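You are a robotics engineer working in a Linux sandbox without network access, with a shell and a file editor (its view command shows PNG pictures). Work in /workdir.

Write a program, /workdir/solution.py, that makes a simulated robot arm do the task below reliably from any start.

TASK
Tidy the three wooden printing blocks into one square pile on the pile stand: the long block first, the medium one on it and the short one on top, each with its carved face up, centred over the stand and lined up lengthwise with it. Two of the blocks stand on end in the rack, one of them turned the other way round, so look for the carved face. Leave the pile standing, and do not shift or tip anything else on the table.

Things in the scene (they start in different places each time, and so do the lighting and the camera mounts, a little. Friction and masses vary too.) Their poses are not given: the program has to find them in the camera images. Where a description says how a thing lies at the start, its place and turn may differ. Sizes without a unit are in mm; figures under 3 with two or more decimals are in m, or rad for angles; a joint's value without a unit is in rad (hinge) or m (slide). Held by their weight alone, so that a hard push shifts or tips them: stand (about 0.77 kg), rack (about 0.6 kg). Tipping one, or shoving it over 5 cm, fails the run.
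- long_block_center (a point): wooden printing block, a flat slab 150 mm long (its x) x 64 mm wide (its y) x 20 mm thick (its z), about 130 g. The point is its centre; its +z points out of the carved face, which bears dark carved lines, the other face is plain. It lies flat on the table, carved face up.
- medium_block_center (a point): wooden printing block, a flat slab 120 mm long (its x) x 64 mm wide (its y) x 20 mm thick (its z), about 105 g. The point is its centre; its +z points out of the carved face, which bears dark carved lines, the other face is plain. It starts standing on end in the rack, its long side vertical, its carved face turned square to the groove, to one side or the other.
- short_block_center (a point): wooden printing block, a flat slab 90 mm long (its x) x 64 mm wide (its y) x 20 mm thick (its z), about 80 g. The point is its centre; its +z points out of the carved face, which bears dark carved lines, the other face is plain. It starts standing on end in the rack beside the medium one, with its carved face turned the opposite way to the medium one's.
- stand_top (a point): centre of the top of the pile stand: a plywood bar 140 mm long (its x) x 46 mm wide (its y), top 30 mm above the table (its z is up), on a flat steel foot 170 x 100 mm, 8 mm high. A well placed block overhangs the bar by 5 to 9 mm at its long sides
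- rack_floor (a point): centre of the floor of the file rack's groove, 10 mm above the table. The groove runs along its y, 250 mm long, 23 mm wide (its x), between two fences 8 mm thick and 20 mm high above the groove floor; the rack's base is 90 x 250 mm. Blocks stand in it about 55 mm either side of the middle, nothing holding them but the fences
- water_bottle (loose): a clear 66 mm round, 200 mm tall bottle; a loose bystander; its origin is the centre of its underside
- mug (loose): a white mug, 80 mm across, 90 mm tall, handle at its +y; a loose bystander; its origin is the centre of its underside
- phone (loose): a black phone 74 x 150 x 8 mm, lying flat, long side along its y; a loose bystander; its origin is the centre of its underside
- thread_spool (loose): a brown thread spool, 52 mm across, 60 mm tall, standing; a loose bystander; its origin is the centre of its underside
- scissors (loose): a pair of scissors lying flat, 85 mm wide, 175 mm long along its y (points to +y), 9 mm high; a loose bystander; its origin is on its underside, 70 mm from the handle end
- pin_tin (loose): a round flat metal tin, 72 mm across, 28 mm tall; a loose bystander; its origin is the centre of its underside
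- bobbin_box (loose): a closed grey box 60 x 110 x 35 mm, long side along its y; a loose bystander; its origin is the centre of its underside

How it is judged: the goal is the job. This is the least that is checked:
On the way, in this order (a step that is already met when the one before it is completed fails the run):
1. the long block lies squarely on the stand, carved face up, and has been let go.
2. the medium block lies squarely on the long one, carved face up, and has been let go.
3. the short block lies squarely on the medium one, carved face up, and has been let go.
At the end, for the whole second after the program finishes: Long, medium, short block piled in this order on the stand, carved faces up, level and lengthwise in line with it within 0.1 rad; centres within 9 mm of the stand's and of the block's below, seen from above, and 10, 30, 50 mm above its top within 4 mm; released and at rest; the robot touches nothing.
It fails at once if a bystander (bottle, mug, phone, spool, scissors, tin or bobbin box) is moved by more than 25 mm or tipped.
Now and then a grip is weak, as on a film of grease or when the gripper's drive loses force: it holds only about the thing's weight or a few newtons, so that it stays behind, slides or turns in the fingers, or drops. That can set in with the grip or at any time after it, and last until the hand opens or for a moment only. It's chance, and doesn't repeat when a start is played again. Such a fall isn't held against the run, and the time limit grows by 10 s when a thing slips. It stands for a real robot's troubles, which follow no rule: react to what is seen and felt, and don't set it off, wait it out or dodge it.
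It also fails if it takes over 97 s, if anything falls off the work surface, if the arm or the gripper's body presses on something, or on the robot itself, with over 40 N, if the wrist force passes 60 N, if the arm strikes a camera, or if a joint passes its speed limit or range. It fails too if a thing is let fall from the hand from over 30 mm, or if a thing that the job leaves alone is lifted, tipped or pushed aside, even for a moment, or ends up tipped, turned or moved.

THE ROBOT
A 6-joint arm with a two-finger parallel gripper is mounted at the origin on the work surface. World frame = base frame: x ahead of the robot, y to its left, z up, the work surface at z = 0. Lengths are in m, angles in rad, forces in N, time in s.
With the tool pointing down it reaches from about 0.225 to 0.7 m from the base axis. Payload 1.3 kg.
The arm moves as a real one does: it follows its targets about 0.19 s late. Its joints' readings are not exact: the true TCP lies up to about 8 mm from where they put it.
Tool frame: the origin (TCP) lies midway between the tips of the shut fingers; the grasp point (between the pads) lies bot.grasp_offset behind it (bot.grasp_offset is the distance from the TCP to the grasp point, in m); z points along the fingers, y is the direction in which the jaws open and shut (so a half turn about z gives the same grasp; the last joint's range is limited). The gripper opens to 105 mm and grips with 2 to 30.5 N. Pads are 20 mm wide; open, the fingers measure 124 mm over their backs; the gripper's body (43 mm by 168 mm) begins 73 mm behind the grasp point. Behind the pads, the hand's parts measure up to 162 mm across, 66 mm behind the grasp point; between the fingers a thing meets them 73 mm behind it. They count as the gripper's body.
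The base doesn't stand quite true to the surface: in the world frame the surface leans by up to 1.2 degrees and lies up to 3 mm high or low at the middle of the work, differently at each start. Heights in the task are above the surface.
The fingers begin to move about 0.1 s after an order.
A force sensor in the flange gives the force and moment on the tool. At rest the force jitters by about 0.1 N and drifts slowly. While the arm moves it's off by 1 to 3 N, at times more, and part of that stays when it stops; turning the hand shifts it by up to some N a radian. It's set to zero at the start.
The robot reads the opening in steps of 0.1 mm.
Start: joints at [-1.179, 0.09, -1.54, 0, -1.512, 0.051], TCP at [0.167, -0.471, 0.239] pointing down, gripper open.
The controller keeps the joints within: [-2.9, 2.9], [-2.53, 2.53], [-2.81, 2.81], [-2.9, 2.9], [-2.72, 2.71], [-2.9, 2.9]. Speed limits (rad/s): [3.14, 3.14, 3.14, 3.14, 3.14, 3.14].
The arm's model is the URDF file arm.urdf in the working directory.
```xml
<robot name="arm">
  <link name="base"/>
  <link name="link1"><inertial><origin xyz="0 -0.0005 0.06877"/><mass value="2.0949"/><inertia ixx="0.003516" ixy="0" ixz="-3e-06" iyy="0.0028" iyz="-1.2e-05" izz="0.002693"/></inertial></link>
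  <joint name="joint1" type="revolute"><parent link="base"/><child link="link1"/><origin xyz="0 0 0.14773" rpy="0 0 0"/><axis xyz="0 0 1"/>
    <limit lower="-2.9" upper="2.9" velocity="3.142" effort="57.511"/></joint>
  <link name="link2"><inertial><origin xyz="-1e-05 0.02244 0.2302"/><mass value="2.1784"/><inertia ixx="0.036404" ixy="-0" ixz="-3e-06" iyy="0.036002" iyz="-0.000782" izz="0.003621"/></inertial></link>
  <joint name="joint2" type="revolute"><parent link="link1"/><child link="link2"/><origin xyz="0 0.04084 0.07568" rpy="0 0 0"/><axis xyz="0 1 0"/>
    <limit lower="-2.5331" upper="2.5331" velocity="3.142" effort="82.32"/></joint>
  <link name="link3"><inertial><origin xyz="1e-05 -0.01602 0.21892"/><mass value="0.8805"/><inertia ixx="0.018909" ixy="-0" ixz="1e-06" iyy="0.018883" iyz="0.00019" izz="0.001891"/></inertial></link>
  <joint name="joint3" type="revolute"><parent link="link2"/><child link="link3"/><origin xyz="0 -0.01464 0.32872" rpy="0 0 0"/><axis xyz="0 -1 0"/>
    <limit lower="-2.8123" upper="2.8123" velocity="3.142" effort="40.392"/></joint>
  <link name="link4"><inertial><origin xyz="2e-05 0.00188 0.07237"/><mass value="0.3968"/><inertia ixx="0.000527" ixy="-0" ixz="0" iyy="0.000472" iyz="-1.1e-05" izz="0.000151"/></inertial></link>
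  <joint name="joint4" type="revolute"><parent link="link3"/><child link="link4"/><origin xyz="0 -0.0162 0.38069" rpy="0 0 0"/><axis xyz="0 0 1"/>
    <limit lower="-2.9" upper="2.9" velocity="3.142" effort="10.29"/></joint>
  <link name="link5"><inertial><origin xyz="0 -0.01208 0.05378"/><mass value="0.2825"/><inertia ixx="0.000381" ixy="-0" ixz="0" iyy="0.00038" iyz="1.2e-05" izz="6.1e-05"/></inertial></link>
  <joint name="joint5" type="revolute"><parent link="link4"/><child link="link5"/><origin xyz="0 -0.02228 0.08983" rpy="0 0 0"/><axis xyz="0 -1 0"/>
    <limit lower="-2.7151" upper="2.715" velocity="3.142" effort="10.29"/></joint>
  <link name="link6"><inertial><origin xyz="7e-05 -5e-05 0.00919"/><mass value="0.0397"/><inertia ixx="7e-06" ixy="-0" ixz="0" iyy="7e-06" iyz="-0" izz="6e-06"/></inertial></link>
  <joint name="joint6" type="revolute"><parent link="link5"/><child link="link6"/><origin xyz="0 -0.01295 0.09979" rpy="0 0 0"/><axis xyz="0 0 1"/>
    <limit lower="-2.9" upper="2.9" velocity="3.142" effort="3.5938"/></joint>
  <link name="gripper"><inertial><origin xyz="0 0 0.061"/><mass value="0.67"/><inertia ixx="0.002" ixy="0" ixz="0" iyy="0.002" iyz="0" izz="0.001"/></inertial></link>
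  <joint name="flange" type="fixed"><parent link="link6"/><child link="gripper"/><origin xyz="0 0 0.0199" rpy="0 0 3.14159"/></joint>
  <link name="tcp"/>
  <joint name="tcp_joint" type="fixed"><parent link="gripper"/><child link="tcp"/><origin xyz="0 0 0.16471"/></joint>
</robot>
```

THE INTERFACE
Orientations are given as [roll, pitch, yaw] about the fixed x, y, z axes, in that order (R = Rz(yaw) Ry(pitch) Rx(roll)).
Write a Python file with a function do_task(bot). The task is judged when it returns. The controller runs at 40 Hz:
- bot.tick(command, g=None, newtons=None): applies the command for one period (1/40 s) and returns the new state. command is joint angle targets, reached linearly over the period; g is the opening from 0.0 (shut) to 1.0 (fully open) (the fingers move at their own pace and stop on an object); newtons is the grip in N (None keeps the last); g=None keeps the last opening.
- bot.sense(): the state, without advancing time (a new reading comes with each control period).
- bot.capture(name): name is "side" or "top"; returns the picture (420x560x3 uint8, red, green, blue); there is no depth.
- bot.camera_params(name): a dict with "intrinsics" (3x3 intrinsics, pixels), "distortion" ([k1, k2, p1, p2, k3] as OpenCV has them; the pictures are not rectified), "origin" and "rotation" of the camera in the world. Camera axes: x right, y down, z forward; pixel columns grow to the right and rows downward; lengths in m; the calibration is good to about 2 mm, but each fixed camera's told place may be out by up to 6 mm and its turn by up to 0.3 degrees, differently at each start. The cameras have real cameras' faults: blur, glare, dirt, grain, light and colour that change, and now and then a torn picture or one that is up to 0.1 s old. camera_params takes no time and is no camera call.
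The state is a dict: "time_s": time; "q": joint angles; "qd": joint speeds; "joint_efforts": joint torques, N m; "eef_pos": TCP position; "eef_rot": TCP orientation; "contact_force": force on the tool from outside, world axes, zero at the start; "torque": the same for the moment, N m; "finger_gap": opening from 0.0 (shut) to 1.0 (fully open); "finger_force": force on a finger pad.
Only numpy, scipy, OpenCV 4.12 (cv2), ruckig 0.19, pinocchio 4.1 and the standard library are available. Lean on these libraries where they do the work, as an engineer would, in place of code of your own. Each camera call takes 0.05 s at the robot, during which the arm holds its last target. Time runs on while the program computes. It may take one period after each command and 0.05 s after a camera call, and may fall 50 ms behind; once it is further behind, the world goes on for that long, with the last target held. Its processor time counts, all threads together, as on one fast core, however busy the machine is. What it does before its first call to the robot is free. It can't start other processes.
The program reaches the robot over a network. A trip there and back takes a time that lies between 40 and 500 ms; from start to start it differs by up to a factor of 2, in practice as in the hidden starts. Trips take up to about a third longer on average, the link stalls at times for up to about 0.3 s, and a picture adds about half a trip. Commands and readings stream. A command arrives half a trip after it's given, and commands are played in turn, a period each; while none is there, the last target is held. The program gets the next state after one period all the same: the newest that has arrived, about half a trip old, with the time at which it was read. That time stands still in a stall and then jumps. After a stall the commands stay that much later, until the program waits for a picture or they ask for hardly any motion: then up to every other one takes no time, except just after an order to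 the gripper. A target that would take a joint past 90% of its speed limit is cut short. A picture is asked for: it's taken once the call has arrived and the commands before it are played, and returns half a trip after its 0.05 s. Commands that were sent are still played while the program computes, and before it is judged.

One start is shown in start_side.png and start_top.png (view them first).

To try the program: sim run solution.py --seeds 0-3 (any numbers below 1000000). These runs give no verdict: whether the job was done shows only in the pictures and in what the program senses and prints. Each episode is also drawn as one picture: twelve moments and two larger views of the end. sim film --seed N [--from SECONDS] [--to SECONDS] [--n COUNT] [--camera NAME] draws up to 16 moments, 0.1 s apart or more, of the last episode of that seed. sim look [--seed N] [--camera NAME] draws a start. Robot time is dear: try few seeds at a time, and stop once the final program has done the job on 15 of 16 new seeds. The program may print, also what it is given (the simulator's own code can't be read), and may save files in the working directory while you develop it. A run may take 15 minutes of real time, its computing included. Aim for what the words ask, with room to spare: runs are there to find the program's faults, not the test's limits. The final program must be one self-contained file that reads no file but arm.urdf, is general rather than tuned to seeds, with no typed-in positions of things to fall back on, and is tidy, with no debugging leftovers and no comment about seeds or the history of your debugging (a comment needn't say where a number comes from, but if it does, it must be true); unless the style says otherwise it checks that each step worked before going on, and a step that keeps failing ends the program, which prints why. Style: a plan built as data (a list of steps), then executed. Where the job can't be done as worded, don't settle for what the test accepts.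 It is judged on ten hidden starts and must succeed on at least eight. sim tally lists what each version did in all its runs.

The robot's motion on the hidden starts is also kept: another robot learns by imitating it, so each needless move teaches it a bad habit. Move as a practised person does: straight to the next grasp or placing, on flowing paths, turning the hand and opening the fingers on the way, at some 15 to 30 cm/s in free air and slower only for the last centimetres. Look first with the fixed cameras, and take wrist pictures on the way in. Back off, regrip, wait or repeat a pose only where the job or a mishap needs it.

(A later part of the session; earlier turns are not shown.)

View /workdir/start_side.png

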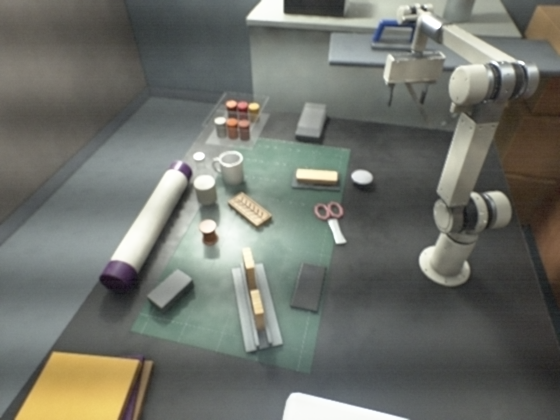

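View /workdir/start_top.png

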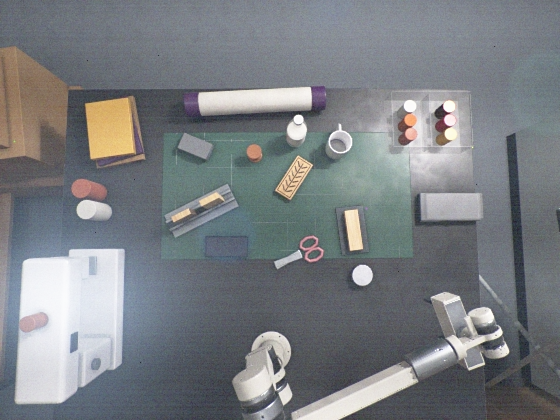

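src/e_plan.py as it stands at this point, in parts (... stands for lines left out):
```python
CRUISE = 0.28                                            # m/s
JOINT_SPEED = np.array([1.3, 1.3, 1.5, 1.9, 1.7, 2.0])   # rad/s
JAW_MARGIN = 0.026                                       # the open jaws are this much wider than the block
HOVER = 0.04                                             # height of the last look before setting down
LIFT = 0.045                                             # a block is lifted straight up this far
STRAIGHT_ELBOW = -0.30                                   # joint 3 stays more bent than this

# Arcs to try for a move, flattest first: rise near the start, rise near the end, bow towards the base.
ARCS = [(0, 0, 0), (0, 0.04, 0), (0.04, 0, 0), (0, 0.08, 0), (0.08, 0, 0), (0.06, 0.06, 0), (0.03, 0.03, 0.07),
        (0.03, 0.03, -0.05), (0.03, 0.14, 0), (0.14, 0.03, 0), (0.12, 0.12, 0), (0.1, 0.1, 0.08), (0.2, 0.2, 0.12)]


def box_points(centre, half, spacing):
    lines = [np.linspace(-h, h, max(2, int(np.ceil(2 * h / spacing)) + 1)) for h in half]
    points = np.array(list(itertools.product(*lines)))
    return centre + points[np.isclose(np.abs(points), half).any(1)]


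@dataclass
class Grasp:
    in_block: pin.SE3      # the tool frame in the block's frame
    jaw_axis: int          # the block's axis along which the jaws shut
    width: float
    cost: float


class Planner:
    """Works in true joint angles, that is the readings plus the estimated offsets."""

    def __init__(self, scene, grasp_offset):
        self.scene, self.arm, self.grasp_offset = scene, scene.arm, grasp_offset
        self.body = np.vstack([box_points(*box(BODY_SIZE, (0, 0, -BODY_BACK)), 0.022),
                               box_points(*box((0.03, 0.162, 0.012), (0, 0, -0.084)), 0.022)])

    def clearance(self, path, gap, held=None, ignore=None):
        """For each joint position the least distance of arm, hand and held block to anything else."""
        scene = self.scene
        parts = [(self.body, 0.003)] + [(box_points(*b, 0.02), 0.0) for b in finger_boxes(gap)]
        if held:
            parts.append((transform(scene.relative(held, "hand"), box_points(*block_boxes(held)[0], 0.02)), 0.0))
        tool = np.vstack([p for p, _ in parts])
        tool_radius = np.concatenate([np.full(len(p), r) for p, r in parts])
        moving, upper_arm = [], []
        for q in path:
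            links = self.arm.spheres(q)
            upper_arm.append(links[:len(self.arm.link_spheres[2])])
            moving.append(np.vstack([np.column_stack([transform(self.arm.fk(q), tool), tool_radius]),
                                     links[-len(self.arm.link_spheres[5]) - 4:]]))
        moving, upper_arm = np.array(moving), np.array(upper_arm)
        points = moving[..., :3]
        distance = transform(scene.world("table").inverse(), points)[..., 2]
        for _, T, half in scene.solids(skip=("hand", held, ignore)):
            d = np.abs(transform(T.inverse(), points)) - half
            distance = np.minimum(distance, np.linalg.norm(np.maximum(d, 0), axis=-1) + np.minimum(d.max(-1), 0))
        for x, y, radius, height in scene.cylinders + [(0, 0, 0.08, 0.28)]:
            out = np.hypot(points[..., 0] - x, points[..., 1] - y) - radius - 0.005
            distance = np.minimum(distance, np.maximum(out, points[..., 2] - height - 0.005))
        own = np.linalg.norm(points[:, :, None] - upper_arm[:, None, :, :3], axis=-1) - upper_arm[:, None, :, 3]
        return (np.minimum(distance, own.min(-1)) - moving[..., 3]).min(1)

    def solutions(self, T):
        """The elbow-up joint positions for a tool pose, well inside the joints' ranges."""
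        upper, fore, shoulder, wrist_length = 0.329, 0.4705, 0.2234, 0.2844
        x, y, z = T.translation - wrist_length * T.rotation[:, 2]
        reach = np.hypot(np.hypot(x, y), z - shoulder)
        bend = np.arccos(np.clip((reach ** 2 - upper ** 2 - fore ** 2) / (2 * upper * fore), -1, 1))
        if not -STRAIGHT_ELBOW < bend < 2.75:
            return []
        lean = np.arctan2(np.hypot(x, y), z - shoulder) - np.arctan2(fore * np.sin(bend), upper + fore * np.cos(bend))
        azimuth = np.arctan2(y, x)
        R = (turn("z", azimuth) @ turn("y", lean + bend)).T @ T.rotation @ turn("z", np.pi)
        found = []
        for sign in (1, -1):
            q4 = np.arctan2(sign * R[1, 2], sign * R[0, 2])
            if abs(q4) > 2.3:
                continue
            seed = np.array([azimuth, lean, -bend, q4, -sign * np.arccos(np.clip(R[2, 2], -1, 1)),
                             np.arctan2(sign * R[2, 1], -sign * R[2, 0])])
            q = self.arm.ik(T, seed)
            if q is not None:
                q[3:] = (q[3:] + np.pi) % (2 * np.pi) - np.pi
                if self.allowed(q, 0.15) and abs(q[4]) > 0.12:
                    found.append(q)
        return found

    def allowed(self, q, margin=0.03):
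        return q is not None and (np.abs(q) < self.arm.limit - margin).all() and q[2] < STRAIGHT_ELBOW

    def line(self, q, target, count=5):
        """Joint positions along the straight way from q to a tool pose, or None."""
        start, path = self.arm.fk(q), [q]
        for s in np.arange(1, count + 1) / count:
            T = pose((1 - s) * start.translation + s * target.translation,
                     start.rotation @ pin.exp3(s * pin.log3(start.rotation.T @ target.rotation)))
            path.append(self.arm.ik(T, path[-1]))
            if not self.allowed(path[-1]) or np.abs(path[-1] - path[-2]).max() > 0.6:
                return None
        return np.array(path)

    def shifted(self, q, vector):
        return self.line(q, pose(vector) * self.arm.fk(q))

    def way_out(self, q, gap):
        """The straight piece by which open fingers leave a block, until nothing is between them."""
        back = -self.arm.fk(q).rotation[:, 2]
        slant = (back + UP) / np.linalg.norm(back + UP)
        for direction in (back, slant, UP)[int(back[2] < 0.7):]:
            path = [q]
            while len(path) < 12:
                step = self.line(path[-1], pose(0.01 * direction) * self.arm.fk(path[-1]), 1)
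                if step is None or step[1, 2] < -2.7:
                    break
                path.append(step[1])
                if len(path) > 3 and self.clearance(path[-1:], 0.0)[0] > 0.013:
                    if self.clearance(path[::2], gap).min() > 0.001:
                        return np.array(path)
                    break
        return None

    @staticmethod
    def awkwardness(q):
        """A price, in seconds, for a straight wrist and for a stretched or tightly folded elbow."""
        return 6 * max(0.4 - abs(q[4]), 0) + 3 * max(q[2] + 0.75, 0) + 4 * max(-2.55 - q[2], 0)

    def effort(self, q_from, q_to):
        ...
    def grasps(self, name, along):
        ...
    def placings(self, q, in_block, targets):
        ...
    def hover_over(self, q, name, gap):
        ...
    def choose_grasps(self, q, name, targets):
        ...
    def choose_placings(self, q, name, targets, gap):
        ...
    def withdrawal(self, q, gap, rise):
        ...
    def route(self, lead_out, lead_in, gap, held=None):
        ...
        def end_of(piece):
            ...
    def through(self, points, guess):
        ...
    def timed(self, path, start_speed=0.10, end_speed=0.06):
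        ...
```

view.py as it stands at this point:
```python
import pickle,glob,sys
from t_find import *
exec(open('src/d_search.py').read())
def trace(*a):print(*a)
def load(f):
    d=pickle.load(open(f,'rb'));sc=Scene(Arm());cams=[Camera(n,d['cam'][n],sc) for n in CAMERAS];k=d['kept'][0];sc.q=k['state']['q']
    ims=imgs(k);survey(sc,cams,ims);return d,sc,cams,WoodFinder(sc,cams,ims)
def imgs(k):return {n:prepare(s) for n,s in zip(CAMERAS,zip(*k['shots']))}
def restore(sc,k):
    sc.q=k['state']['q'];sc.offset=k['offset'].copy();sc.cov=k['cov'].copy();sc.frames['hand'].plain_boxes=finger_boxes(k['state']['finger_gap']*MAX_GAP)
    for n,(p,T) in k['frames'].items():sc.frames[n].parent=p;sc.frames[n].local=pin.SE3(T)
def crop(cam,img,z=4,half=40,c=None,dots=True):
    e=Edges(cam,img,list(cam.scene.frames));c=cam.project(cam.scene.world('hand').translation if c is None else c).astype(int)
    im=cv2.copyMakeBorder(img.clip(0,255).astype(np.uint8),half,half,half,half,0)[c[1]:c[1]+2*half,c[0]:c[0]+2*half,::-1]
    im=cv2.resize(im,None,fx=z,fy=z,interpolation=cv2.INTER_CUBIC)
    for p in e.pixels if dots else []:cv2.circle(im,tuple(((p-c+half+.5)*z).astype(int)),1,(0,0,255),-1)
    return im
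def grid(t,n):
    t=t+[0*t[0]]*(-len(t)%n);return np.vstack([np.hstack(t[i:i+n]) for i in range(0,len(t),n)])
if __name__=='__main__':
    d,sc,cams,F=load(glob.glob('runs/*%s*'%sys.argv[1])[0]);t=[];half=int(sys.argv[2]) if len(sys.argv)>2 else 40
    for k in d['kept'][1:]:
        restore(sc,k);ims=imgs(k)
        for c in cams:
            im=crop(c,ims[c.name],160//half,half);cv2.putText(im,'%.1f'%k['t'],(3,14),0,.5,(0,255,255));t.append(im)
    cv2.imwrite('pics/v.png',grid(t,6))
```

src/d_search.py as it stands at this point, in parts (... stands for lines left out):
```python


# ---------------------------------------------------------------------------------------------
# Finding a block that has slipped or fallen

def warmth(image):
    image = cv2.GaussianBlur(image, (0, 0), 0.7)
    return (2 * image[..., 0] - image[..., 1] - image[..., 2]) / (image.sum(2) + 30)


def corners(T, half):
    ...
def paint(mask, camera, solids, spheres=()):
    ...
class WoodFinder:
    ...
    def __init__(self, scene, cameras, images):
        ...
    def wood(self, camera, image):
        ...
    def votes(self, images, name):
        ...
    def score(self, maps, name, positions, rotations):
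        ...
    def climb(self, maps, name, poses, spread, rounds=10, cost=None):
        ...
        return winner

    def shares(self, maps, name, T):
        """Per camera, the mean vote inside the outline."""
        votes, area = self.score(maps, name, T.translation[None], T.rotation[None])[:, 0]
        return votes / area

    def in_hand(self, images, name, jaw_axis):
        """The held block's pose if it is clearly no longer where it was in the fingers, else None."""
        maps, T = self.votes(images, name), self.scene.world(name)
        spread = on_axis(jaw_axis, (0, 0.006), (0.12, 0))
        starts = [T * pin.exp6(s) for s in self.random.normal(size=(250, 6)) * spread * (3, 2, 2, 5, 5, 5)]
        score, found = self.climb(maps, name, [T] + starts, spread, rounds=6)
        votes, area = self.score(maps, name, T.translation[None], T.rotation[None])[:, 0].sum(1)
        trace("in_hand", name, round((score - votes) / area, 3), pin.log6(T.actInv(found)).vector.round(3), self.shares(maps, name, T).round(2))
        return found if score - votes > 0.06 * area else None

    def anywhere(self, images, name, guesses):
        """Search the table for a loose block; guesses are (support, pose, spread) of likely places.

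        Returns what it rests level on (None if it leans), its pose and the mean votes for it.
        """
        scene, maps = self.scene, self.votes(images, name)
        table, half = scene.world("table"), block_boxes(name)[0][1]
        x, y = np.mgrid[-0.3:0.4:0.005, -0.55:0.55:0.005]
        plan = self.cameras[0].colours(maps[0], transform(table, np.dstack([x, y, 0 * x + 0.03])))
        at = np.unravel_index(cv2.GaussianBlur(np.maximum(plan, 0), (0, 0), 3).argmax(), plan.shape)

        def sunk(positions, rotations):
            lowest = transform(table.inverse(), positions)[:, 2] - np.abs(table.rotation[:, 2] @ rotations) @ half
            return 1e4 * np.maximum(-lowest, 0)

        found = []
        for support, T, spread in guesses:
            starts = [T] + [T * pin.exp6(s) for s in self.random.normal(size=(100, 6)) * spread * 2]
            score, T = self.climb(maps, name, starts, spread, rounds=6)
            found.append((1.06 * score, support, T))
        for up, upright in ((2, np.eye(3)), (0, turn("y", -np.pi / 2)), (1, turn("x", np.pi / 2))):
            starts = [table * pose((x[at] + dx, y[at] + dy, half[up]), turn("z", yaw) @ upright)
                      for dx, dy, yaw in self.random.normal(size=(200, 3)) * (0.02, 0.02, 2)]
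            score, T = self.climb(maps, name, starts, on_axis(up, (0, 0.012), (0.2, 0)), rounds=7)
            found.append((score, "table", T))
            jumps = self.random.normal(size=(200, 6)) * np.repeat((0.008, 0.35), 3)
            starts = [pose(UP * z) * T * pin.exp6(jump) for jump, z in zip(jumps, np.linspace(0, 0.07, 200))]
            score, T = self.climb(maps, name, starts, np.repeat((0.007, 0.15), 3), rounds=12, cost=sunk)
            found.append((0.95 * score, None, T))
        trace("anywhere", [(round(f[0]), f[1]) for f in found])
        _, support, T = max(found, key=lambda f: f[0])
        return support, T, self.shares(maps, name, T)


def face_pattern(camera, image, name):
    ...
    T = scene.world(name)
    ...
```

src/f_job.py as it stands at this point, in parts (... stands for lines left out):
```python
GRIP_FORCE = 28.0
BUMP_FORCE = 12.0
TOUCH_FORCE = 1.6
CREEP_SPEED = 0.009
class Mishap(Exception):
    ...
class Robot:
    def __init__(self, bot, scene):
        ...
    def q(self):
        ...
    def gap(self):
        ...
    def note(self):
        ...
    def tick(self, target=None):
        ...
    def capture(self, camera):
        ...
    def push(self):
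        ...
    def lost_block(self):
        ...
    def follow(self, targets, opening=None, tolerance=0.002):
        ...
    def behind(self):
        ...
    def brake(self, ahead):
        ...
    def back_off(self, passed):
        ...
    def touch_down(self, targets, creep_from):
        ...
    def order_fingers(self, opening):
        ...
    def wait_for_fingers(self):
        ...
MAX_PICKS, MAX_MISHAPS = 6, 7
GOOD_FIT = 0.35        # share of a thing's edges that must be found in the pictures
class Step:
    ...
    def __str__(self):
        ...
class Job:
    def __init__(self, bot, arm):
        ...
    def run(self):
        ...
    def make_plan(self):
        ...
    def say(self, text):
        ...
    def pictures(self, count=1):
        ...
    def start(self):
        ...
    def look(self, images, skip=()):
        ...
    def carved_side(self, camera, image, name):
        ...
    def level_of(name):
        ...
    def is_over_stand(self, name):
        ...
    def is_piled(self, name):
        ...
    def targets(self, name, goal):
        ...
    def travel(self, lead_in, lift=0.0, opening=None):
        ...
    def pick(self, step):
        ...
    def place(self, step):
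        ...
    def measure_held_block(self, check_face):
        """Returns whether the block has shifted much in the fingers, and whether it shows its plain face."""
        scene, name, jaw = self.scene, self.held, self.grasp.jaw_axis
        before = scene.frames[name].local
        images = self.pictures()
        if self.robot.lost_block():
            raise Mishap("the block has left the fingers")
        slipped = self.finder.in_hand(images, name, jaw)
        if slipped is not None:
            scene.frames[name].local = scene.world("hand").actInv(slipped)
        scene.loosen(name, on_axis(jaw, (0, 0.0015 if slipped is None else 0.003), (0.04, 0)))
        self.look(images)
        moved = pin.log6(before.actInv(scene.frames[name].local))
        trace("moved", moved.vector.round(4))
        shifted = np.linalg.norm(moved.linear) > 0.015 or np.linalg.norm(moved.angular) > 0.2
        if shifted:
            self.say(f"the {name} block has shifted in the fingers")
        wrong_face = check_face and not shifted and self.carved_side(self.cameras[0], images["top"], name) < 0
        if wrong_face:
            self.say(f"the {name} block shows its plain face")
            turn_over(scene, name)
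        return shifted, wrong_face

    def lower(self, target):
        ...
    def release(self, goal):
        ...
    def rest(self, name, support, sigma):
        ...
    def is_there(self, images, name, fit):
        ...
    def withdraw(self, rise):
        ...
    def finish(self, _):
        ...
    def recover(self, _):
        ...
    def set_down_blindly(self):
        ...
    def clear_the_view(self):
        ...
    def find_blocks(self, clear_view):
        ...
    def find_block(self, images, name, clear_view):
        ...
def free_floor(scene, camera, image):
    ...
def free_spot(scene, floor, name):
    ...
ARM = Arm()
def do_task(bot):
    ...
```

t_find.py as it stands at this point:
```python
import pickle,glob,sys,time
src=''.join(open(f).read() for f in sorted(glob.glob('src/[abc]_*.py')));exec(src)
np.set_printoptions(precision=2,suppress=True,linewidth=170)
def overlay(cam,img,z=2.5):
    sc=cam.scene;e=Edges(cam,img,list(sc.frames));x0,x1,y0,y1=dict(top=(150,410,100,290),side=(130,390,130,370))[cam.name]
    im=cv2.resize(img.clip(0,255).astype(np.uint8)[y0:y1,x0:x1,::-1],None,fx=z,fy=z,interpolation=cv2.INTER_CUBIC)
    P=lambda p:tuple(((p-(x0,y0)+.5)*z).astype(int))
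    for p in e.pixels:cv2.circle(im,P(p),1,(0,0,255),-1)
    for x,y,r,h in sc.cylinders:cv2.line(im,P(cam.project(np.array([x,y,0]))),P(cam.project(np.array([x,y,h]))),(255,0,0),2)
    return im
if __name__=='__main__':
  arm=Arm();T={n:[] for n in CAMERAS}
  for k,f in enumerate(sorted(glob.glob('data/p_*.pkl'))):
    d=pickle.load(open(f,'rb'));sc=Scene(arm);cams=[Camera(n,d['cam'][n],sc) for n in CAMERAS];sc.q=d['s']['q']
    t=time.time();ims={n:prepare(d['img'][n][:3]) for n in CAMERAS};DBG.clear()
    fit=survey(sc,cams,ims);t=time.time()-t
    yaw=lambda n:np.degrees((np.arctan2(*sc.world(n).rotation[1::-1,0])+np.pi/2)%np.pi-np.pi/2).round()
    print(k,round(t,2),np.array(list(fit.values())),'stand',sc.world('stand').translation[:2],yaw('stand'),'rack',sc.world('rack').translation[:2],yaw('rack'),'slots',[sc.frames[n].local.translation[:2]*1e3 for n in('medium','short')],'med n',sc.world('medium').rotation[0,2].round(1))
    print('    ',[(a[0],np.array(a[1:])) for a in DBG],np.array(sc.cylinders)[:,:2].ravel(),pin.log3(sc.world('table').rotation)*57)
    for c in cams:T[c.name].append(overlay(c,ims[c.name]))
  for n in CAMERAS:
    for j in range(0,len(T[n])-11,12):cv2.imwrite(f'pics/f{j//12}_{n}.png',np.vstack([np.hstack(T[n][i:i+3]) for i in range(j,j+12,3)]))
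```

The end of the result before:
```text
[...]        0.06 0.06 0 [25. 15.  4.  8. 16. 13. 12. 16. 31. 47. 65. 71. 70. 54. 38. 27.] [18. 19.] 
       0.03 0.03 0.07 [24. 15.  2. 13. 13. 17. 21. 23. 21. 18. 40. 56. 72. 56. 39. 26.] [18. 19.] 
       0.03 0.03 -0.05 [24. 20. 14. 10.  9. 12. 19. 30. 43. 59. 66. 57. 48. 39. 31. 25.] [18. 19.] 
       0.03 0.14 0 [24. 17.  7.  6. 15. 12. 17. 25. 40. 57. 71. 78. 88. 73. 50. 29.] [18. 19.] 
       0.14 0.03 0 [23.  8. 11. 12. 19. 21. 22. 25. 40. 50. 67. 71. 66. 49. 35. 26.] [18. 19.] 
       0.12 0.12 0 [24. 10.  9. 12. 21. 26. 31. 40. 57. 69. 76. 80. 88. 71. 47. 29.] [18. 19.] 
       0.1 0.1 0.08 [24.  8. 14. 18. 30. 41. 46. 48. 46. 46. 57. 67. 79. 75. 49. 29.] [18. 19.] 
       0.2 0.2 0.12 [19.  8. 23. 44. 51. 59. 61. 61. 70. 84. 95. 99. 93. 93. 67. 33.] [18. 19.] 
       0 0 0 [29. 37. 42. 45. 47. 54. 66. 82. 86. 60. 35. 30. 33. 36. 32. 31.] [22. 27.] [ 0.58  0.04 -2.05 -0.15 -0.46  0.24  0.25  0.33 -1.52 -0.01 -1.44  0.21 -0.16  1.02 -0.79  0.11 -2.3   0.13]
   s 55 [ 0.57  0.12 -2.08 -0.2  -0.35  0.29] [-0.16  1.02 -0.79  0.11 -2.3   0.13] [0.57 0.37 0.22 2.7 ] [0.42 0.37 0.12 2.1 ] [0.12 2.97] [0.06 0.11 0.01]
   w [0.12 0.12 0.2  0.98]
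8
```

```bash
cd /workdir; export OMP_NUM_THREADS=1; cat > ed.py <<'E'
def sub(s,a,b):
    assert a in s,a
    return s.replace(a,b)
def cut(s,a,b,new):
    i=s.index(a);j=s.index(b,i) if b else len(s);return s[:i]+new+s[j:]
E
python3 - <<'E'
from ed import *
s=open('src/e_plan.py').read()
s=cut(s,"    def way_out","    @staticmethod",'''    def way_out(self, q, gap):
        """The shortest straight piece by which open fingers leave a block, until nothing is between them."""
        back = -self.arm.fk(q).rotation[:, 2]
        best = None
        for direction in (back, (back + UP) / np.linalg.norm(back + UP), UP):
            path = [q]
            while len(path) < (12 if best is None else len(best) - 1):
                step = self.line(path[-1], pose(0.01 * direction) * self.arm.fk(path[-1]), 1)
                if step is None or step[1, 2] < min(-2.6, q[2] - 0.03):
                    break
                path.append(step[1])
                if len(path) > 3 and self.clearance(path[-1:], 0.0)[0] > 0.013:
                    if self.clearance(path[::2], gap).min() > 0.001:
                        best = np.array(path)
                    break
        return best

''')
s=cut(s,"ARCS = ","\n\ndef box_points",'''ARCS = [(0, 0, 0), (0, 0.04, 0), (0.04, 0, 0), (0, 0, 0.06), (0, 0.08, 0), (0.08, 0, 0), (0.06, 0.06, 0),
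        (0.02, 0.02, 0.12), (0.03, 0.03, -0.06), (0.03, 0.14, 0), (0.14, 0.03, 0), (0.12, 0.12, 0),
        (0.1, 0.1, 0.08), (0.2, 0.2, 0.12)]
''')
open('src/e_plan.py','w').write(s)
E
python3 t_plan.py | grep -v ' w '; python3 t_plan.py flip | grep -v ' [lw] '| cut -c1-8,82-
```

```text
0
   l 0 [-0.55  0.48 -1.6   0.01 -1.07 -0.3 ] [-0.28  0.36 -1.59  0.01 -1.2   0.16] [0.43 0.41 0.24 2.1 ] [0.21 0.17 0.08 1.35] [4.15 4.  ] [0.08 0.01 0.01]
   m 70 [ 0.28  0.73 -1.15 -0.06 -1.6  -0.2 ] [-0.15 -0.04 -2.42  0.58  0.51 -0.41] [0.46 0.29 0.17 2.27] [0.35 0.3  0.12 2.02] [1.87 3.34] [0.14 0.02 0.01]
   s 65 [ 0.42  0.08 -2.04  0.06 -0.58 -0.1 ] [-0.18 -0.16 -2.37  0.87  0.3   2.41] [0.49 0.39 0.13 2.4 ] [0.44 0.4  0.12 2.18] [2.54 3.52] [0.11 0.01 0.01]
1
   l 0 [-0.58  0.51 -1.55 -0.01 -1.09 -0.58] [-0.23  0.36 -1.58 -0.   -1.21  0.11] [0.42 0.4  0.24 2.05] [0.25 0.21 0.08 1.53] [4.14 2.49] [0.1  0.01 0.02]
   m 70 [ 0.23  0.57 -1.38 -0.06 -1.54 -0.17] [-0.14 -0.06 -2.43  0.41  0.48 -0.3 ] [0.39 0.23 0.16 2.05] [0.28 0.23 0.12 1.9 ] [1.87 3.1 ] [0.09 0.02 0.01]
   s 45 [ 0.42 -0.27 -2.46 -0.03 -0.18  0.03] [-0.17 -0.23 -2.32 -0.41 -0.31 -2.63] [0.45 0.34 0.15 2.25] [0.38 0.33 0.13 2.08] [2.82 2.1 ] [0.09 0.06 0.01]
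2
   l 0 [-0.57  0.79 -1.14  0.01 -1.21  0.3 ] [-0.06  0.33 -1.62  0.01 -1.19  0.14] [0.48 0.46 0.24 2.27] [0.38 0.34 0.08 1.98] [4.18 3.65] [0.05 0.01 0.01]
   m 70 [ 0.43  0.68 -1.2   0.11 -1.58  0.3 ] [ 0.05 -0.07 -2.45  0.5   0.51 -0.35] [0.45 0.3  0.17 2.23] [0.43 0.3  0.2  2.2 ] [1.87 3.16] [0.09 0.02 0.1 ]
   s 30 [ 0.42 -0.03 -2.42  0.79  0.39 -0.58] [-0.09  0.73 -1.05  0.07 -1.87  0.11] [0.33 0.19 0.15 1.83] [0.25 0.2  0.13 1.98] [2.3  2.37] [0.07 0.06 0.02]
3
   l 0 [-0.57  0.59 -1.44  0.01 -1.11 -0.07] [-0.14  0.42 -1.5   0.   -1.21 -0.26] [0.44 0.43 0.24 2.15] [0.31 0.26 0.08 1.73] [4.18 2.57] [0.04 0.01 0.01]
   m 70 [ 0.29  0.81 -1.02 -0.02 -1.65 -0.04] [-0.36  0.09 -2.38 -0.77  0.67  0.48] [0.42 0.25 0.17 2.12] [0.3  0.25 0.12 2.1 ] [1.87 3.46] [0.07 0.01 0.01]
   s 60 [ 0.52  0.17 -1.99 -0.22 -0.46  0.36] [-0.41 -0.04 -2.2   1.59 -0.45  1.27] [0.46 0.36 0.12 2.27] [0.41 0.36 0.12 2.08] [2.26 3.51] [0.06 0.01 0.01]
4
   l 0 [-0.62  0.54 -1.5  -0.01 -1.1   0.48] [-0.14  0.61 -1.24 -0.01 -1.29  0.29] [0.41 0.39 0.24 2.02] [0.56 0.31 0.23 2.58] [4.12 1.97] [0.05 0.01 0.11]
   m 70 [ 0.45  0.99 -0.75  0.06 -1.75  0.19] [ 0.01  0.22 -2.11  0.86  0.54 -0.64] [0.56 0.39 0.16 2.7 ] [0.52 0.39 0.21 2.43] [1.86 1.99] [0.04 0.06 0.1 ]
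   s 65 [ 0.32  0.31 -1.79 -0.06 -0.62  0.1 ] [-0.12  0.14 -2.19 -2.38 -0.41 -0.6 ] [0.4  0.28 0.13 2.08] [0.34 0.29 0.14 1.93] [2.54 2.74] [0.08 0.01 0.02]
5
   l 0 [-0.06  0.41 -1.69  0.01 -1.05  0.96] [-0.6   0.47 -1.45  0.01 -1.23 -0.34] [0.63 0.6  0.24 2.8 ] [0.36 0.31 0.08 1.88] [4.19 4.  ] [0.05 0.01 0.01]
   m 70 [ 0.27  0.92 -0.85  0.01 -1.71 -0.  ] [-0.96  0.15 -2.19  1.96 -0.72 -2.35] [0.67 0.52 0.17 3.03] [0.57 0.52 0.12 2.62] [1.87 2.58] [0.07 0.02 0.01]
   s 55 [ 0.5   0.23 -1.96 -0.35 -0.37 -2.62] [-0.85  0.02 -2.09  1.26 -0.5  -1.58] [0.7  0.61 0.12 3.12] [0.66 0.61 0.12 2.95] [2.58 3.51] [0.09 0.01 0.01]
6
   l 0 [-0.04  0.33 -1.78  0.01 -1.02  0.15] [-0.48  0.51 -1.39  0.01 -1.24 -0.2 ] [0.62 0.6  0.24 2.8 ] [0.31 0.27 0.08 1.73] [4.19 3.96] [0.07 0.01 0.02]
   m 70 [ 0.24  0.87 -0.93  0.03 -1.69  0.06] [-0.63  0.15 -2.31 -0.6   0.61  0.4 ] [0.59 0.44 0.17 2.75] [0.49 0.44 0.13 2.4 ] [1.87 2.94] [0.1  0.02 0.02]
   s 60 [ 0.5   0.25 -1.9  -0.33 -0.5   0.57] [-0.7   0.03 -2.13  1.65 -0.36  1.28] [0.64 0.54 0.12 2.93] [0.59 0.55 0.12 2.73] [2.24 3.5 ] [0.12 0.01 0.01]
7
   l 0 [-0.62  0.6  -1.42 -0.01 -1.13  0.29] [-0.12  0.25 -1.72 -0.   -1.18  0.14] [0.42 0.4  0.24 2.05] [0.35 0.3  0.08 1.85] [4.13 3.87] [0.08 0.01 0.02]
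   m 70 [ 0.36  0.82 -1.02 -0.03 -1.66 -0.09] [ 0.   -0.19 -2.54  0.56  0.48 -0.42] [0.44 0.27 0.16 2.23] [0.33 0.28 0.12 2.05] [1.87 3.2 ] [0.11 0.02 0.01]
   s 55 [ 0.57  0.12 -2.08 -0.2  -0.35  0.29] [-0.16  1.02 -0.79  0.11 -2.3   0.13] [0.46 0.37 0.12 2.27] [0.42 0.37 0.12 2.1 ] [2.49 2.97] [0.14 0.01 0.01]
8
   l 0 [-0.5   0.59 -1.43 -0.   -1.12 -0.01] [-0.14  0.22 -1.75 -0.   -1.17  0.16] [0.47 0.45 0.24 2.25] [0.28 0.23 0.08 1.6 ] [4.14 4.  ] [0.07 0.01 0.02]
   m 70 [ 0.26  0.52 -1.45  0.   -1.53  0.01] [-0.01 -0.22 -2.56  0.62  0.48 -0.46] [0.37 0.2  0.16 1.95] [0.26 0.21 0.12 1.9 ] [1.85 2.92] [0.11 0.02 0.01]
   s 35 [ 0.58 -0.17 -2.45  1.3   0.27 -1.1 ] [-0.07 -0.25 -2.25 -0.25 -0.56 -2.75] [0.42 0.31 0.13 2.15] [0.36 0.32 0.12 2.05] [0.77 2.04] [0.1  0.19 0.01]
9
   l 0 [-0.12  0.44 -1.65 -0.01 -1.06  0.12] [-0.61  0.38 -1.55 -0.01 -1.21 -0.65] [0.6  0.58 0.24 2.73] [0.32 0.28 0.08 1.78] [4.12 4.  ] [0.08 0.01 0.01]
   m 50 [ 0.36  0.87 -1.03  0.2  -1.92  0.3 ] [-0.96  0.1  -1.99  1.07 -0.82 -1.69] [0.66 0.55 0.13 3.  ] [0.66 0.55 0.2  2.9 ] [2.22 2.02] [0.08 0.02 0.13]
   s 65 [ 0.33 -0.09 -2.23 -0.21 -0.6  -2.71] [-1.07  0.14 -2.06  1.43 -0.96 -2.05] [0.56 0.45 0.13 2.62] [0.5  0.45 0.12 2.38] [2.51 3.54] [0.14 0.01 0.01]
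10
   l 0 [-0.2   0.31 -1.82  0.   -1.02  0.21] [-0.64  0.63 -1.22 -0.   -1.3  -0.71] [0.55 0.52 0.24 2.53] [0.34 0.29 0.08 1.83] [4.14 4.  ] [0.08 0.01 0.01]
   m 70 [ 0.38  0.71 -1.18  0.09 -1.6   0.23] [-1.07  0.45 -1.79  1.54 -1.01 -2.15] [0.75 0.62 0.15 3.33] [0.7  0.62 0.14 3.1 ] [1.87 1.87] [0.12 0.01 0.09]
   s 70 [ 0.25  0.12 -1.98 -0.05 -0.7   0.15] [-1.06  0.41 -1.79  1.52 -1.01  1.04] [0.62 0.51 0.13 2.85] [0.56 0.51 0.12 2.6 ] [2.32 3.54] [0.12 0.01 0.01]
11
   l 0 [-0.65  0.37 -1.73 -0.   -1.03  0.54] [-0.12  0.35 -1.6  -0.   -1.19  0.32] [0.38 0.36 0.24 1.9 ] [0.34 0.29 0.08 1.83] [4.15 2.42] [0.09 0.01 0.01]
   m 70 [ 0.45  0.83 -0.99  0.02 -1.66  0.07] [ 0.09 -0.01 -2.36  0.95  0.61 -0.66] [0.5  0.34 0.16 2.4 ] [0.44 0.34 0.14 2.4 ] [1.87 3.33] [0.11 0.02 0.1 ]
   s 30 [ 0.19  0.17 -2.29 -0.44  0.39  0.31] [-0.02 -0.04 -2.04 -0.33 -0.68 -2.52] [0.31 0.24 0.11 1.75] [0.29 0.25 0.12 2.15] [2.33 2.16] [0.06 0.01 0.01]
0
   m 35 3] [0.36 0.29 0.1  1.9 ] [0.34 0.29 0.13 1.85] [2.17 2.53] [0.07 0.01 0.01]
   s 70 9] [0.51 0.39 0.13 2.5 ] [0.44 0.4  0.12 2.2 ] [2.3  3.07] [0.08 0.01 0.01]
1
   m 35 9] [0.31 0.23 0.1  1.75] [0.28 0.23 0.13 1.62] [2.19 2.12] [0.07 0.01 0.01]
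   s 70 7] [0.46 0.34 0.13 2.3 ] [0.39 0.35 0.12 2.05] [2.31 2.88] [0.06 0.01 0.01]
2
   m 35 7] [0.41 0.3  0.1  2.08] [0.43 0.3  0.2  2.1 ] [2.29 3.64] [0.1  0.04 0.13]
   s 70 2] [0.32 0.19 0.13 1.8 ] [0.25 0.21 0.12 1.85] [2.33 2.18] [0.12 0.01 0.01]
3
   m 60 5] [0.35 0.25 0.13 1.9 ] [0.3  0.25 0.12 1.68] [2.11 3.17] [0.11 0.01 0.01]
   s 70 4] [0.48 0.36 0.13 2.38] [0.41 0.37 0.12 2.2 ] [2.33 3.38] [0.12 0.01 0.01]
4
   m 65 9] [0.52 0.39 0.15 2.48] [0.49 0.39 0.13 2.35] [2.01 2.58] [0.12 0.02 0.09]
   s 70 2] [0.42 0.28 0.13 2.55] [0.34 0.29 0.12 2.08] [2.32 2.69] [0.07 0.04 0.01]
5
   m 60 9] [0.6  0.51 0.13 2.78] [0.56 0.51 0.12 2.62] [2.14 3.44] [0.12 0.01 0.01]
   s 70 4] [0.73 0.61 0.13 3.28] [0.66 0.62 0.12 3.  ] [2.3  3.55] [0.07 0.01 0.02]
6
   m 60 3] [0.53 0.43 0.13 2.53] [0.49 0.44 0.13 2.35] [2.07 3.43] [0.11 0.01 0.01]
   s 70 6] [0.66 0.54 0.13 3.03] [0.6  0.55 0.12 2.75] [2.31 3.54] [0.08 0.01 0.02]
7
   m 30 1] [0.33 0.27 0.1  1.85] [0.32 0.27 0.13 1.95] [3.24 2.95] [0.18 0.01 0.01]
   s 70 2] [0.5  0.37 0.13 2.43] [0.42 0.38 0.12 2.18] [2.31 3.03] [0.08 0.01 0.01]
8
   m 65 5] [0.34 0.2  0.14 1.88] [0.26 0.21 0.12 1.88] [2.01 3.34] [0.15 0.04 0.01]
   s 70 8] [0.43 0.31 0.13 2.3 ] [0.37 0.32 0.12 2.  ] [2.33 2.78] [0.1  0.01 0.01]
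9
   m 70 1] [0.68 0.55 0.15 3.05] [0.64 0.55 0.13 2.88] [1.87 2.19] [0.14 0.01 0.09]
   s 40 4] [0.54 0.45 0.12 2.58] [0.5  0.45 0.12 2.38] [1.79 2.9 ] [0.07 0.02 0.01]
10
   m 70 9] [0.74 0.62 0.15 3.28] [0.7  0.62 0.14 3.1 ] [1.87 2.42] [0.12 0.01 0.09]
   s 70  ] [0.63 0.51 0.13 2.9 ] [0.56 0.52 0.12 2.6 ] [2.32 3.14] [0.1  0.01 0.01]
11
   m 60 8] [0.43 0.33 0.12 2.18] [0.46 0.34 0.2  2.2 ] [2.08 3.65] [0.11 0.01 0.12]
   s 70 6] [0.37 0.24 0.13 2.43] [0.29 0.25 0.12 2.05] [2.33 2.85] [0.09 0.01 0.01]
```

```bash
cd /workdir; cat > run.sh <<'E'
cd /workdir; cat src/[a-f]_*.py src/z_dev.py $2 > dev.py; sim run dev.py --seeds $1 > last.log; cat last.log >> all.log; grep -vE "^ +(look|grasp|hover|printed|survey)|(pick|place) the .*\(pile|drawn" last.log | sed 's/^  *//; s/peaks (.*limit)://'
E
sh run.sh 4,8,9,11
```

```text
seed 4: ran (27.35 s, 0.83 s of it while the program computed)
 {'wrist_N': 4.58, 'joint_speed': 0.64}
grip 63.8 27.98907995223999 [-0.9  0.4  0.6]
in_hand long 0.005 [ 0.003 -0.     0.005 -0.     0.039 -0.   ] [0.   0.32]
moved [-0.0011 -0.      0.0005  0.0002 -0.0128 -0.0001]
face top 1 0.0 0.16184974 0.0
landed True -0.2 [-0.0006 -0.0002 -0.0002 -0.0004  0.0017  0.0001]
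put [-0.0007 -0.0004  0.04  ] -0.003
there long [0.   0.06] 0.5909090909090909
grip 63.8 27.991471588611603 [0.8 0.  0.4]
in_hand medium 0.007 [ 0.001  0.     0.003  0.     0.087 -0.   ] [-0.    0.34]
moved [ 0.0008  0.     -0.0008  0.0002 -0.0247  0.0001]
face top 1 0.17366508 0.16184974 331.92750144400634
landed True -0.2 [-0.0012 -0.0004 -0.0002 -0.0013  0.004  -0.0004]
put [-0.0001 -0.0003  0.06  ] 0.002
there medium [0.   0.09] 0.8928571428571429
grip 63.8 27.971535623073578 [-0.5  0.2  0.7]
in_hand short 0.022 [-0.004 -0.     0.005 -0.     0.1    0.   ] [0.   0.26]
moved [-0.001  -0.      0.0007  0.0001  0.0173 -0.0001]
face top 1 0.17820406 0.16184974 235.8641666143667
landed True -0.4 [-0.0013 -0.0004 -0.0004 -0.0012  0.0041 -0.0006]
put [-0.0012 -0.0001  0.08  ] -0.001
there short [0.   0.08] 0.9111111111111111
[ 24.6 s] finish
final long [ 0.     -0.0013  0.04  ] 0.008
final medium [-0.0004 -0.0003  0.06  ] 0.001
final short [-0.0012 -0.0002  0.08  ] -0.004
there long [-0.    0.01] 0.5777777777777777
there medium [-0.    0.01] 0.8225806451612904
there short [0.   0.04] 0.8
[ 25.9 s] the pile is complete
/workdir/runs/r_219029901.pkl
seed 8: ran (25.49 s, 1.0 s of it while the program computed)
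 {'wrist_N': 4.21, 'joint_speed': 0.58}
grip 63.8 28.000178039073944 [0.2 0.  0.9]
in_hand long 0.009 [ 0.002 -0.     0.007 -0.     0.011  0.   ] [0.01 0.32]
moved [-0.0013  0.      0.0023  0.0001 -0.0194  0.    ]
face top 1 0.0 0.1615401 0.0
landed True 1.7 [-0.0006 -0.0001  0.0017 -0.0002  0.0012  0.    ]
put [-0.0009  0.0004  0.04  ] -0.004
there long [0.   0.09] 0.6904761904761905
grip 63.8 27.998840510845184 [ 0.3 -0.4  0.5]
in_hand medium 0.012 [-0.001 -0.     0.006 -0.    -0.015 -0.   ] [0.   0.38]
moved [-0.0016  0.      0.0004  0.      0.0299  0.0002]
face top 1 0.16367638 0.1615401 357.57174655096605
landed True 0.3 [-0.0013 -0.0002  0.0003  0.0002  0.0044 -0.0001]
put [-0.0018 -0.0005  0.06  ] 0.004
there medium [0.   0.09] 0.8846153846153846
grip 63.8 27.986193001270294 [-0.  -0.3  0.1]
in_hand short 0.006 [-0.    -0.     0.005 -0.    -0.048 -0.   ] [0.   0.18]
moved [-0.0001  0.0001  0.002  -0.      0.002   0.    ]
face top 1 0.17798872 0.1615401 206.0930425470949
landed True 1.0 [-0.0013 -0.0004  0.001  -0.      0.0037  0.0011]
put [-0.0015 -0.0001  0.08  ] 0.0
there short [0.   0.04] 0.8181818181818182
[ 22.7 s] finish
final long [-0.0006 -0.0002  0.04  ] -0.002
final medium [-0.002  -0.0006  0.0601] 0.009
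final short [-0.0014 -0.      0.08  ] -0.001
there long [0.01 0.02] 0.6304347826086957
there medium [0.   0.01] 0.8297872340425532
there short [0.   0.13] 0.8775510204081632
[ 24.1 s] the pile is complete
/workdir/runs/r_219028510.pkl
seed 9: ran (29.89 s, 1.01 s of it while the program computed)
 {'wrist_N': 5.79, 'joint_speed': 0.38}
grip 63.8 27.99476534128189 [-0.7  0.1  0.4]
in_hand long 0.009 [-0.001  0.     0.005  0.    -0.017  0.   ] [-0.    0.65]
moved [ 0.0008  0.      0.0015 -0.0002 -0.0074  0.0001]
face top 1 0.0 0.07850706 0.0
landed True 1.5 [-0.0007  0.0005  0.0015  0.0014  0.002   0.0001]
put [-0.0003 -0.002   0.0401] -0.003
there long [0.   0.14] 0.7222222222222222
grip 63.8 27.999685406684875 [0.4 0.1 0.7]
in_hand medium 0.016 [-0.002 -0.    -0.007  0.     0.304  0.   ] [0.06 0.34]
moved [-0.0004 -0.     -0.0002 -0.0001 -0.0132 -0.0001]
face top 1 0.08818278 0.07850706 346.88279594434425
landed True 2.4 [-0.0007  0.0008  0.0024  0.0012  0.0033  0.0002]
put [ 0.0011 -0.0011  0.06  ] 0.006
there medium [0.01 0.08] 0.609375
grip 63.6 27.99024850130081 [-0.2 -0.5  0.4]
in_hand short 0.003 [-0.001  0.     0.002 -0.    -0.118  0.   ] [0.11 0.35]
moved [-0.0003  0.     -0.001  -0.     -0.0105  0.    ]
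face top 1 0.11005216 0.07850706 245.6973942234181
landed True 0.7 [-0.0007  0.0009  0.0007  0.0027  0.0027 -0.0002]
put [ 0.0003 -0.002   0.08  ] 0.008
there short [0.02 0.13] 0.7555555555555555
[ 27.0 s] finish
final long [-0.0009 -0.0032  0.0401] 0.002
final medium [ 0.0014 -0.0016  0.0601] 0.016
final short [ 0.     -0.0025  0.0801] 0.011
there long [0.01 0.04] 0.5609756097560976
there medium [0.   0.02] 0.5245901639344263
there short [0.02 0.22] 0.7894736842105263
[ 28.5 s] the pile is complete
/workdir/runs/r_219031117.pkl
seed 11: ran (26.2 s, 1.02 s of it while the program computed)
 {'wrist_N': 6.41, 'joint_speed': 0.61}
grip 63.8 27.9974564909935 [-0.2  0.2  0.3]
in_hand long 0.005 [ 0.004 -0.     0.004 -0.    -0.011  0.   ] [0.   0.34]
moved [-0.0026 -0.     -0.0001  0.0002  0.005  -0.0003]
face top 1 0.0 0.026471842 0.0
landed True -0.8 [-0.0007 -0.0001 -0.0008 -0.0003  0.0019  0.0001]
put [-0.0004 -0.0006  0.04  ] -0.005
there long [0.   0.09] 0.7894736842105263
grip 63.8 27.981537580490112 [ 0.1 -0.8  0.6]
in_hand medium 0.01 [ 0.003  0.     0.009 -0.    -0.004 -0.   ] [0.   0.36]
moved [0.0002 0.0001 0.0003 0.0002 0.0193 0.0001]
face top 1 0.06659128 0.026471842 342.3336830213666
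landed True -0.4 [-0.0007 -0.0003 -0.0004 -0.0004  0.0022 -0.0002]
put [-0.001   0.0007  0.06  ] -0.002
there medium [0.   0.09] 0.9333333333333333
grip 63.8 27.989409863948822 [-0.2  0.8  0.8]
in_hand short 0.008 [-0.005  0.     0.005  0.    -0.135 -0.   ] [0.   0.32]
moved [-0.0006 -0.0001  0.0008  0.0001  0.009   0.    ]
face top 1 0.050496627 0.026471842 240.29161739582196
landed True 2.6 [-0.0011 -0.0002  0.0026  0.0005  0.0039  0.0001]
put [-0.0027  0.0006  0.08  ] -0.003
there short [-0.    0.07] 0.9333333333333333
[ 23.4 s] finish
final long [-0.0004 -0.0002  0.0401] -0.005
final medium [-0.0018  0.0017  0.06  ] -0.01
final short [-0.0028  0.0006  0.08  ] -0.006
there long [0.01 0.02] 0.675
there medium [0.   0.01] 0.9069767441860465
there short [0.   0.07] 0.8852459016393442
[ 24.8 s] the pile is complete
/workdir/runs/r_219032722.pkl
4 run
```

```bash
cd /workdir; export OMP_NUM_THREADS=1; python3 - <<'E'
from ed import *
s=open('src/d_search.py').read()
s=cut(s,"    def in_hand","    def anywhere",'''    def displaced(self, images, name, spread):
        """The block's pose if it has clearly moved from where it is thought to be, else None.

        spread says how it can move. The outline's colour catches large moves, the edges moderate ones.
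        """
        frame, spread = self.scene.frames[name], np.array(spread)
        maps, believed, local = self.votes(images, name), self.scene.world(name), frame.local
        starts = [believed * pin.exp6(s) for s in self.random.normal(size=(250, 6)) * spread * (3, 3, 3, 5, 5, 5)]
        _, rough = self.climb(maps, name, [believed] + starts, spread, rounds=5)
        found = []
        for start, steps in ((believed, 0 * spread), (believed, spread), (rough, 0.5 * spread)):
            frame.local = local * believed.actInv(start)
            T = self.snap(images, maps, name, steps) if steps.any() else start
            frame.local = local * believed.actInv(T)
            found.append((self.merit(images, maps, name), T))
        frame.local = local
        merit, T = max(found, key=lambda f: f[0])
        trace("displaced", name, np.round([f[0] for f in found], 3), pin.log6(believed.actInv(T)).vector.round(3))
        return T if merit > found[0][0] + MERIT_MARGIN else None

    def edge_scorer(self, images, name):
        """A function that sums the evidence for a block's edges after small moves in its own axes."""
        rows, evidence = [], []
        for camera in self.cameras:
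            edges = Edges(camera, images[camera.name], [name])
            rows.append(edges.rows(camera)[:, self.scene.frames[name].slots])
            evidence.append(edges.evidence() - 0.3)
        rows, evidence = np.vstack(rows), np.vstack(evidence)

        def score(steps):
            index = np.rint((steps @ rows.T - REACH[0]) * 2).astype(int)
            return evidence[np.arange(len(rows)), np.clip(index, 0, len(REACH) - 1)].sum(1)
        return score

    def snap(self, images, maps, name, spread):
        """The pose near the block's present one that fits edges and colours best."""
        score, T = self.edge_scorer(images, name), self.scene.world(name)
        steps = self.random.normal(size=(2500, 6)) * spread * 1.5
        for size in (0.3, 0.12):
            best = steps[np.argsort(-score(steps))[:60]]
            steps = np.vstack([best, np.tile(best, (12, 1)) + self.random.normal(size=(720, 6)) * spread * size])
        steps = steps[np.argsort(-score(steps))[:360:3]]
        poses = [T * pin.exp6(step) for step in steps]
        votes = self.score(maps, name, np.array([p.translation for p in poses]), np.array([p.rotation for p in poses]))
        return poses[np.argmax(score(steps) + VOTE_WEIGHT * votes[0].sum(1))]

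    def merit(self, images, maps, name):
        """How well a block's present pose, give or take a hair, fits edges and colours."""
        T = self.scene.world(name)
        hairs = self.random.normal(size=(60, 6)) * np.repeat((0.0007, 0.008), 3)
        votes = self.score(maps, name, T.translation[None], T.rotation[None])[0].sum()
        return self.edge_scorer(images, name)(hairs).max() + VOTE_WEIGHT * votes

''')
s=s.replace("def warmth","VOTE_WEIGHT = 0.05     # a wood-coloured pixel against a sample on an edge\nMERIT_MARGIN = 2.0\n\n\ndef warmth",1)
open('src/d_search.py','w').write(s)
s=open('src/f_job.py').read()
s=sub(s,"self.finder.in_hand(images, name, jaw)","self.finder.displaced(images, name, on_axis(jaw, (0, 0.006), (0.12, 0)))")
open('src/f_job.py','w').write(s)
s=open('t_find.py').read()
s=s.replace("fit=survey(sc,cams,ims);","fit=survey(sc,cams,ims);find_bystanders(sc,cams,ims);")
open('t_find.py','w').write(s)
E
cat > t_slip.py <<'E'
from view import *
import view
view.trace=lambda *a:0
rng=np.random.default_rng(1);R={}
view.VOTE_WEIGHT=float(sys.argv[1]);view.MERIT_MARGIN=float(sys.argv[2])
for f in sorted(glob.glob('runs/*'))[2:8]:
    d,sc,cams,F=load(f);K=d['kept'];top=None
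    for i,k in enumerate(K):
        mode='hand' if k['held'] else 'rel' if i and K[i-1]['held'] else 'fin' if i==len(K)-1 else None
        if not mode:continue
        n=k['held'] or K[i-1]['held'] or 'short';ims=imgs(k);sp=np.array(on_axis(1,(0,.006),(.12,0)) if mode=='hand' else on_axis(2,(0,.004),(.06,0)))
        restore(sc,k);track(sc,cams,ims,['hand','stand',n]);true=sc.frames[n].local.copy()
        for j in range(7):
            restore(sc,k);e=rng.normal(size=6)*sp*1.4*(j>0);sc.frames[n].local=sc.frames[n].local*pin.exp6(e)
            t=time.time();T=F.displaced(ims,n,sp);t=time.time()-t
            if T is not None:sc.frames[n].local=sc.world(sc.frames[n].parent).actInv(T)
            sc.loosen(n,sp/4);track(sc,cams,ims,['hand','stand',n]);r=pin.log6(true.actInv(sc.frames[n].local)).vector
            R.setdefault((mode,n),[]).append((j,np.linalg.norm(r[:2])*1e3,abs(r[2])*1e3,np.linalg.norm(r[3:]),T is not None,t))
for k,v in R.items():
    v=np.array(v);z=v[v[:,0]==0];v=v[v[:,0]>0]
    print(k,'false',z[:,4].sum(),z[:,1:4].max(0),'| xy',np.percentile(v[:,1],[50,90,100]),'z',np.percentile(v[:,2],[50,90,100]),'rot',np.percentile(v[:,3],[50,90,100]),v[:,5].mean().round(3))
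E
for a in "0.05 2" "0.1 2" "0.02 1.5"; do (python3 t_slip.py $a > "/tmp/o$a") & done; wait; tail -n 9 /tmp/o0*
```

```text
==> /tmp/o0.02 1.5 <==
('hand', 'long') false 0.0 [0.8  0.91 0.02] | xy [0.84 2.33 7.8 ] z [1.27 3.74 3.94] rot [0.01 0.03 0.08] 0.078
('rel', 'long') false 1.0 [9.98 0.01 0.02] | xy [ 2.66  5.76 19.97] z [0.02 0.06 0.11] rot [0.02 0.08 0.14] 0.078
('hand', 'medium') false 2.0 [3.64 6.65 0.06] | xy [2.11 4.51 7.18] z [ 3.77  7.44 12.89] rot [0.03 0.1  0.2 ] 0.081
('rel', 'medium') false 1.0 [10.92  0.03  0.02] | xy [ 0.31 10.59 11.36] z [0.01 0.02 0.04] rot [0.   0.03 0.09] 0.081
('hand', 'short') false 0.0 [0.31 1.51 0.01] | xy [1.67 7.   8.63] z [ 3.05  6.61 12.77] rot [0.06 0.23 0.29] 0.079
('rel', 'short') false 1.0 [5.98 0.01 0.1 ] | xy [0.74 7.61 8.3 ] z [0.01 0.03 0.05] rot [0.01 0.05 0.2 ] 0.079
('fin', 'short') false 1.0 [26.96  0.04  0.06] | xy [ 1.29 26.22 30.25] z [0.01 0.03 0.04] rot [0.02 0.05 0.08] 0.072

==> /tmp/o0.05 2 <==
('hand', 'long') false 0.0 [0.8  0.91 0.02] | xy [0.87 2.33 7.8 ] z [1.19 3.82 4.39] rot [0.01 0.03 0.08] 0.07
('rel', 'long') false 0.0 [0.51 0.01 0.  ] | xy [ 2.15  4.87 11.3 ] z [0.02 0.04 0.08] rot [0.03 0.08 0.14] 0.071
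('hand', 'medium') false 2.0 [3.64 6.65 0.06] | xy [2.05 4.51 6.85] z [ 3.47  8.09 12.89] rot [0.02 0.14 0.2 ] 0.075
('rel', 'medium') false 1.0 [10.92  0.03  0.02] | xy [ 0.29  9.78 11.98] z [0.01 0.03 0.04] rot [0.01 0.02 0.1 ] 0.078
('hand', 'short') false 0.0 [0.31 1.51 0.01] | xy [1.42 6.61 8.63] z [ 2.63  6.86 12.77] rot [0.04 0.21 0.23] 0.077
('rel', 'short') false 0.0 [0.11 0.   0.  ] | xy [0.74 7.32 8.3 ] z [0.01 0.03 0.04] rot [0.01 0.04 0.2 ] 0.066
('fin', 'short') false 1.0 [26.96  0.04  0.06] | xy [ 1.8  26.47 30.25] z [0.01 0.03 0.03] rot [0.03 0.05 0.08] 0.066

==> /tmp/o0.1 2 <==
('hand', 'long') false 1.0 [0.59 3.74 0.02] | xy [0.87 1.9  7.8 ] z [1.32 3.82 4.39] rot [0.01 0.03 0.08] 0.067
('rel', 'long') false 0.0 [0.51 0.01 0.  ] | xy [ 2.12  4.87 11.3 ] z [0.02 0.03 0.08] rot [0.03 0.1  0.12] 0.07
('hand', 'medium') false 3.0 [3.85 7.92 0.13] | xy [1.76 3.59 5.99] z [ 4.67  7.4  12.89] rot [0.02 0.15 0.18] 0.074
('rel', 'medium') false 1.0 [10.5   0.01  0.09] | xy [ 0.3   9.63 11.98] z [0.01 0.02 0.03] rot [0.01 0.02 0.1 ] 0.071
('hand', 'short') false 1.0 [ 9.33 13.21  0.13] | xy [1.27 6.48 8.63] z [ 3.01  7.16 12.77] rot [0.05 0.22 0.23] 0.066
('rel', 'short') false 0.0 [0.11 0.   0.  ] | xy [0.68 6.11 8.3 ] z [0.01 0.03 0.04] rot [0.01 0.05 0.2 ] 0.069
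('fin', 'short') false 1.0 [27.24  0.03  0.04] | xy [ 1.66 26.46 30.25] z [0.01 0.03 0.04] rot [0.03 0.05 0.08] 0.071
```

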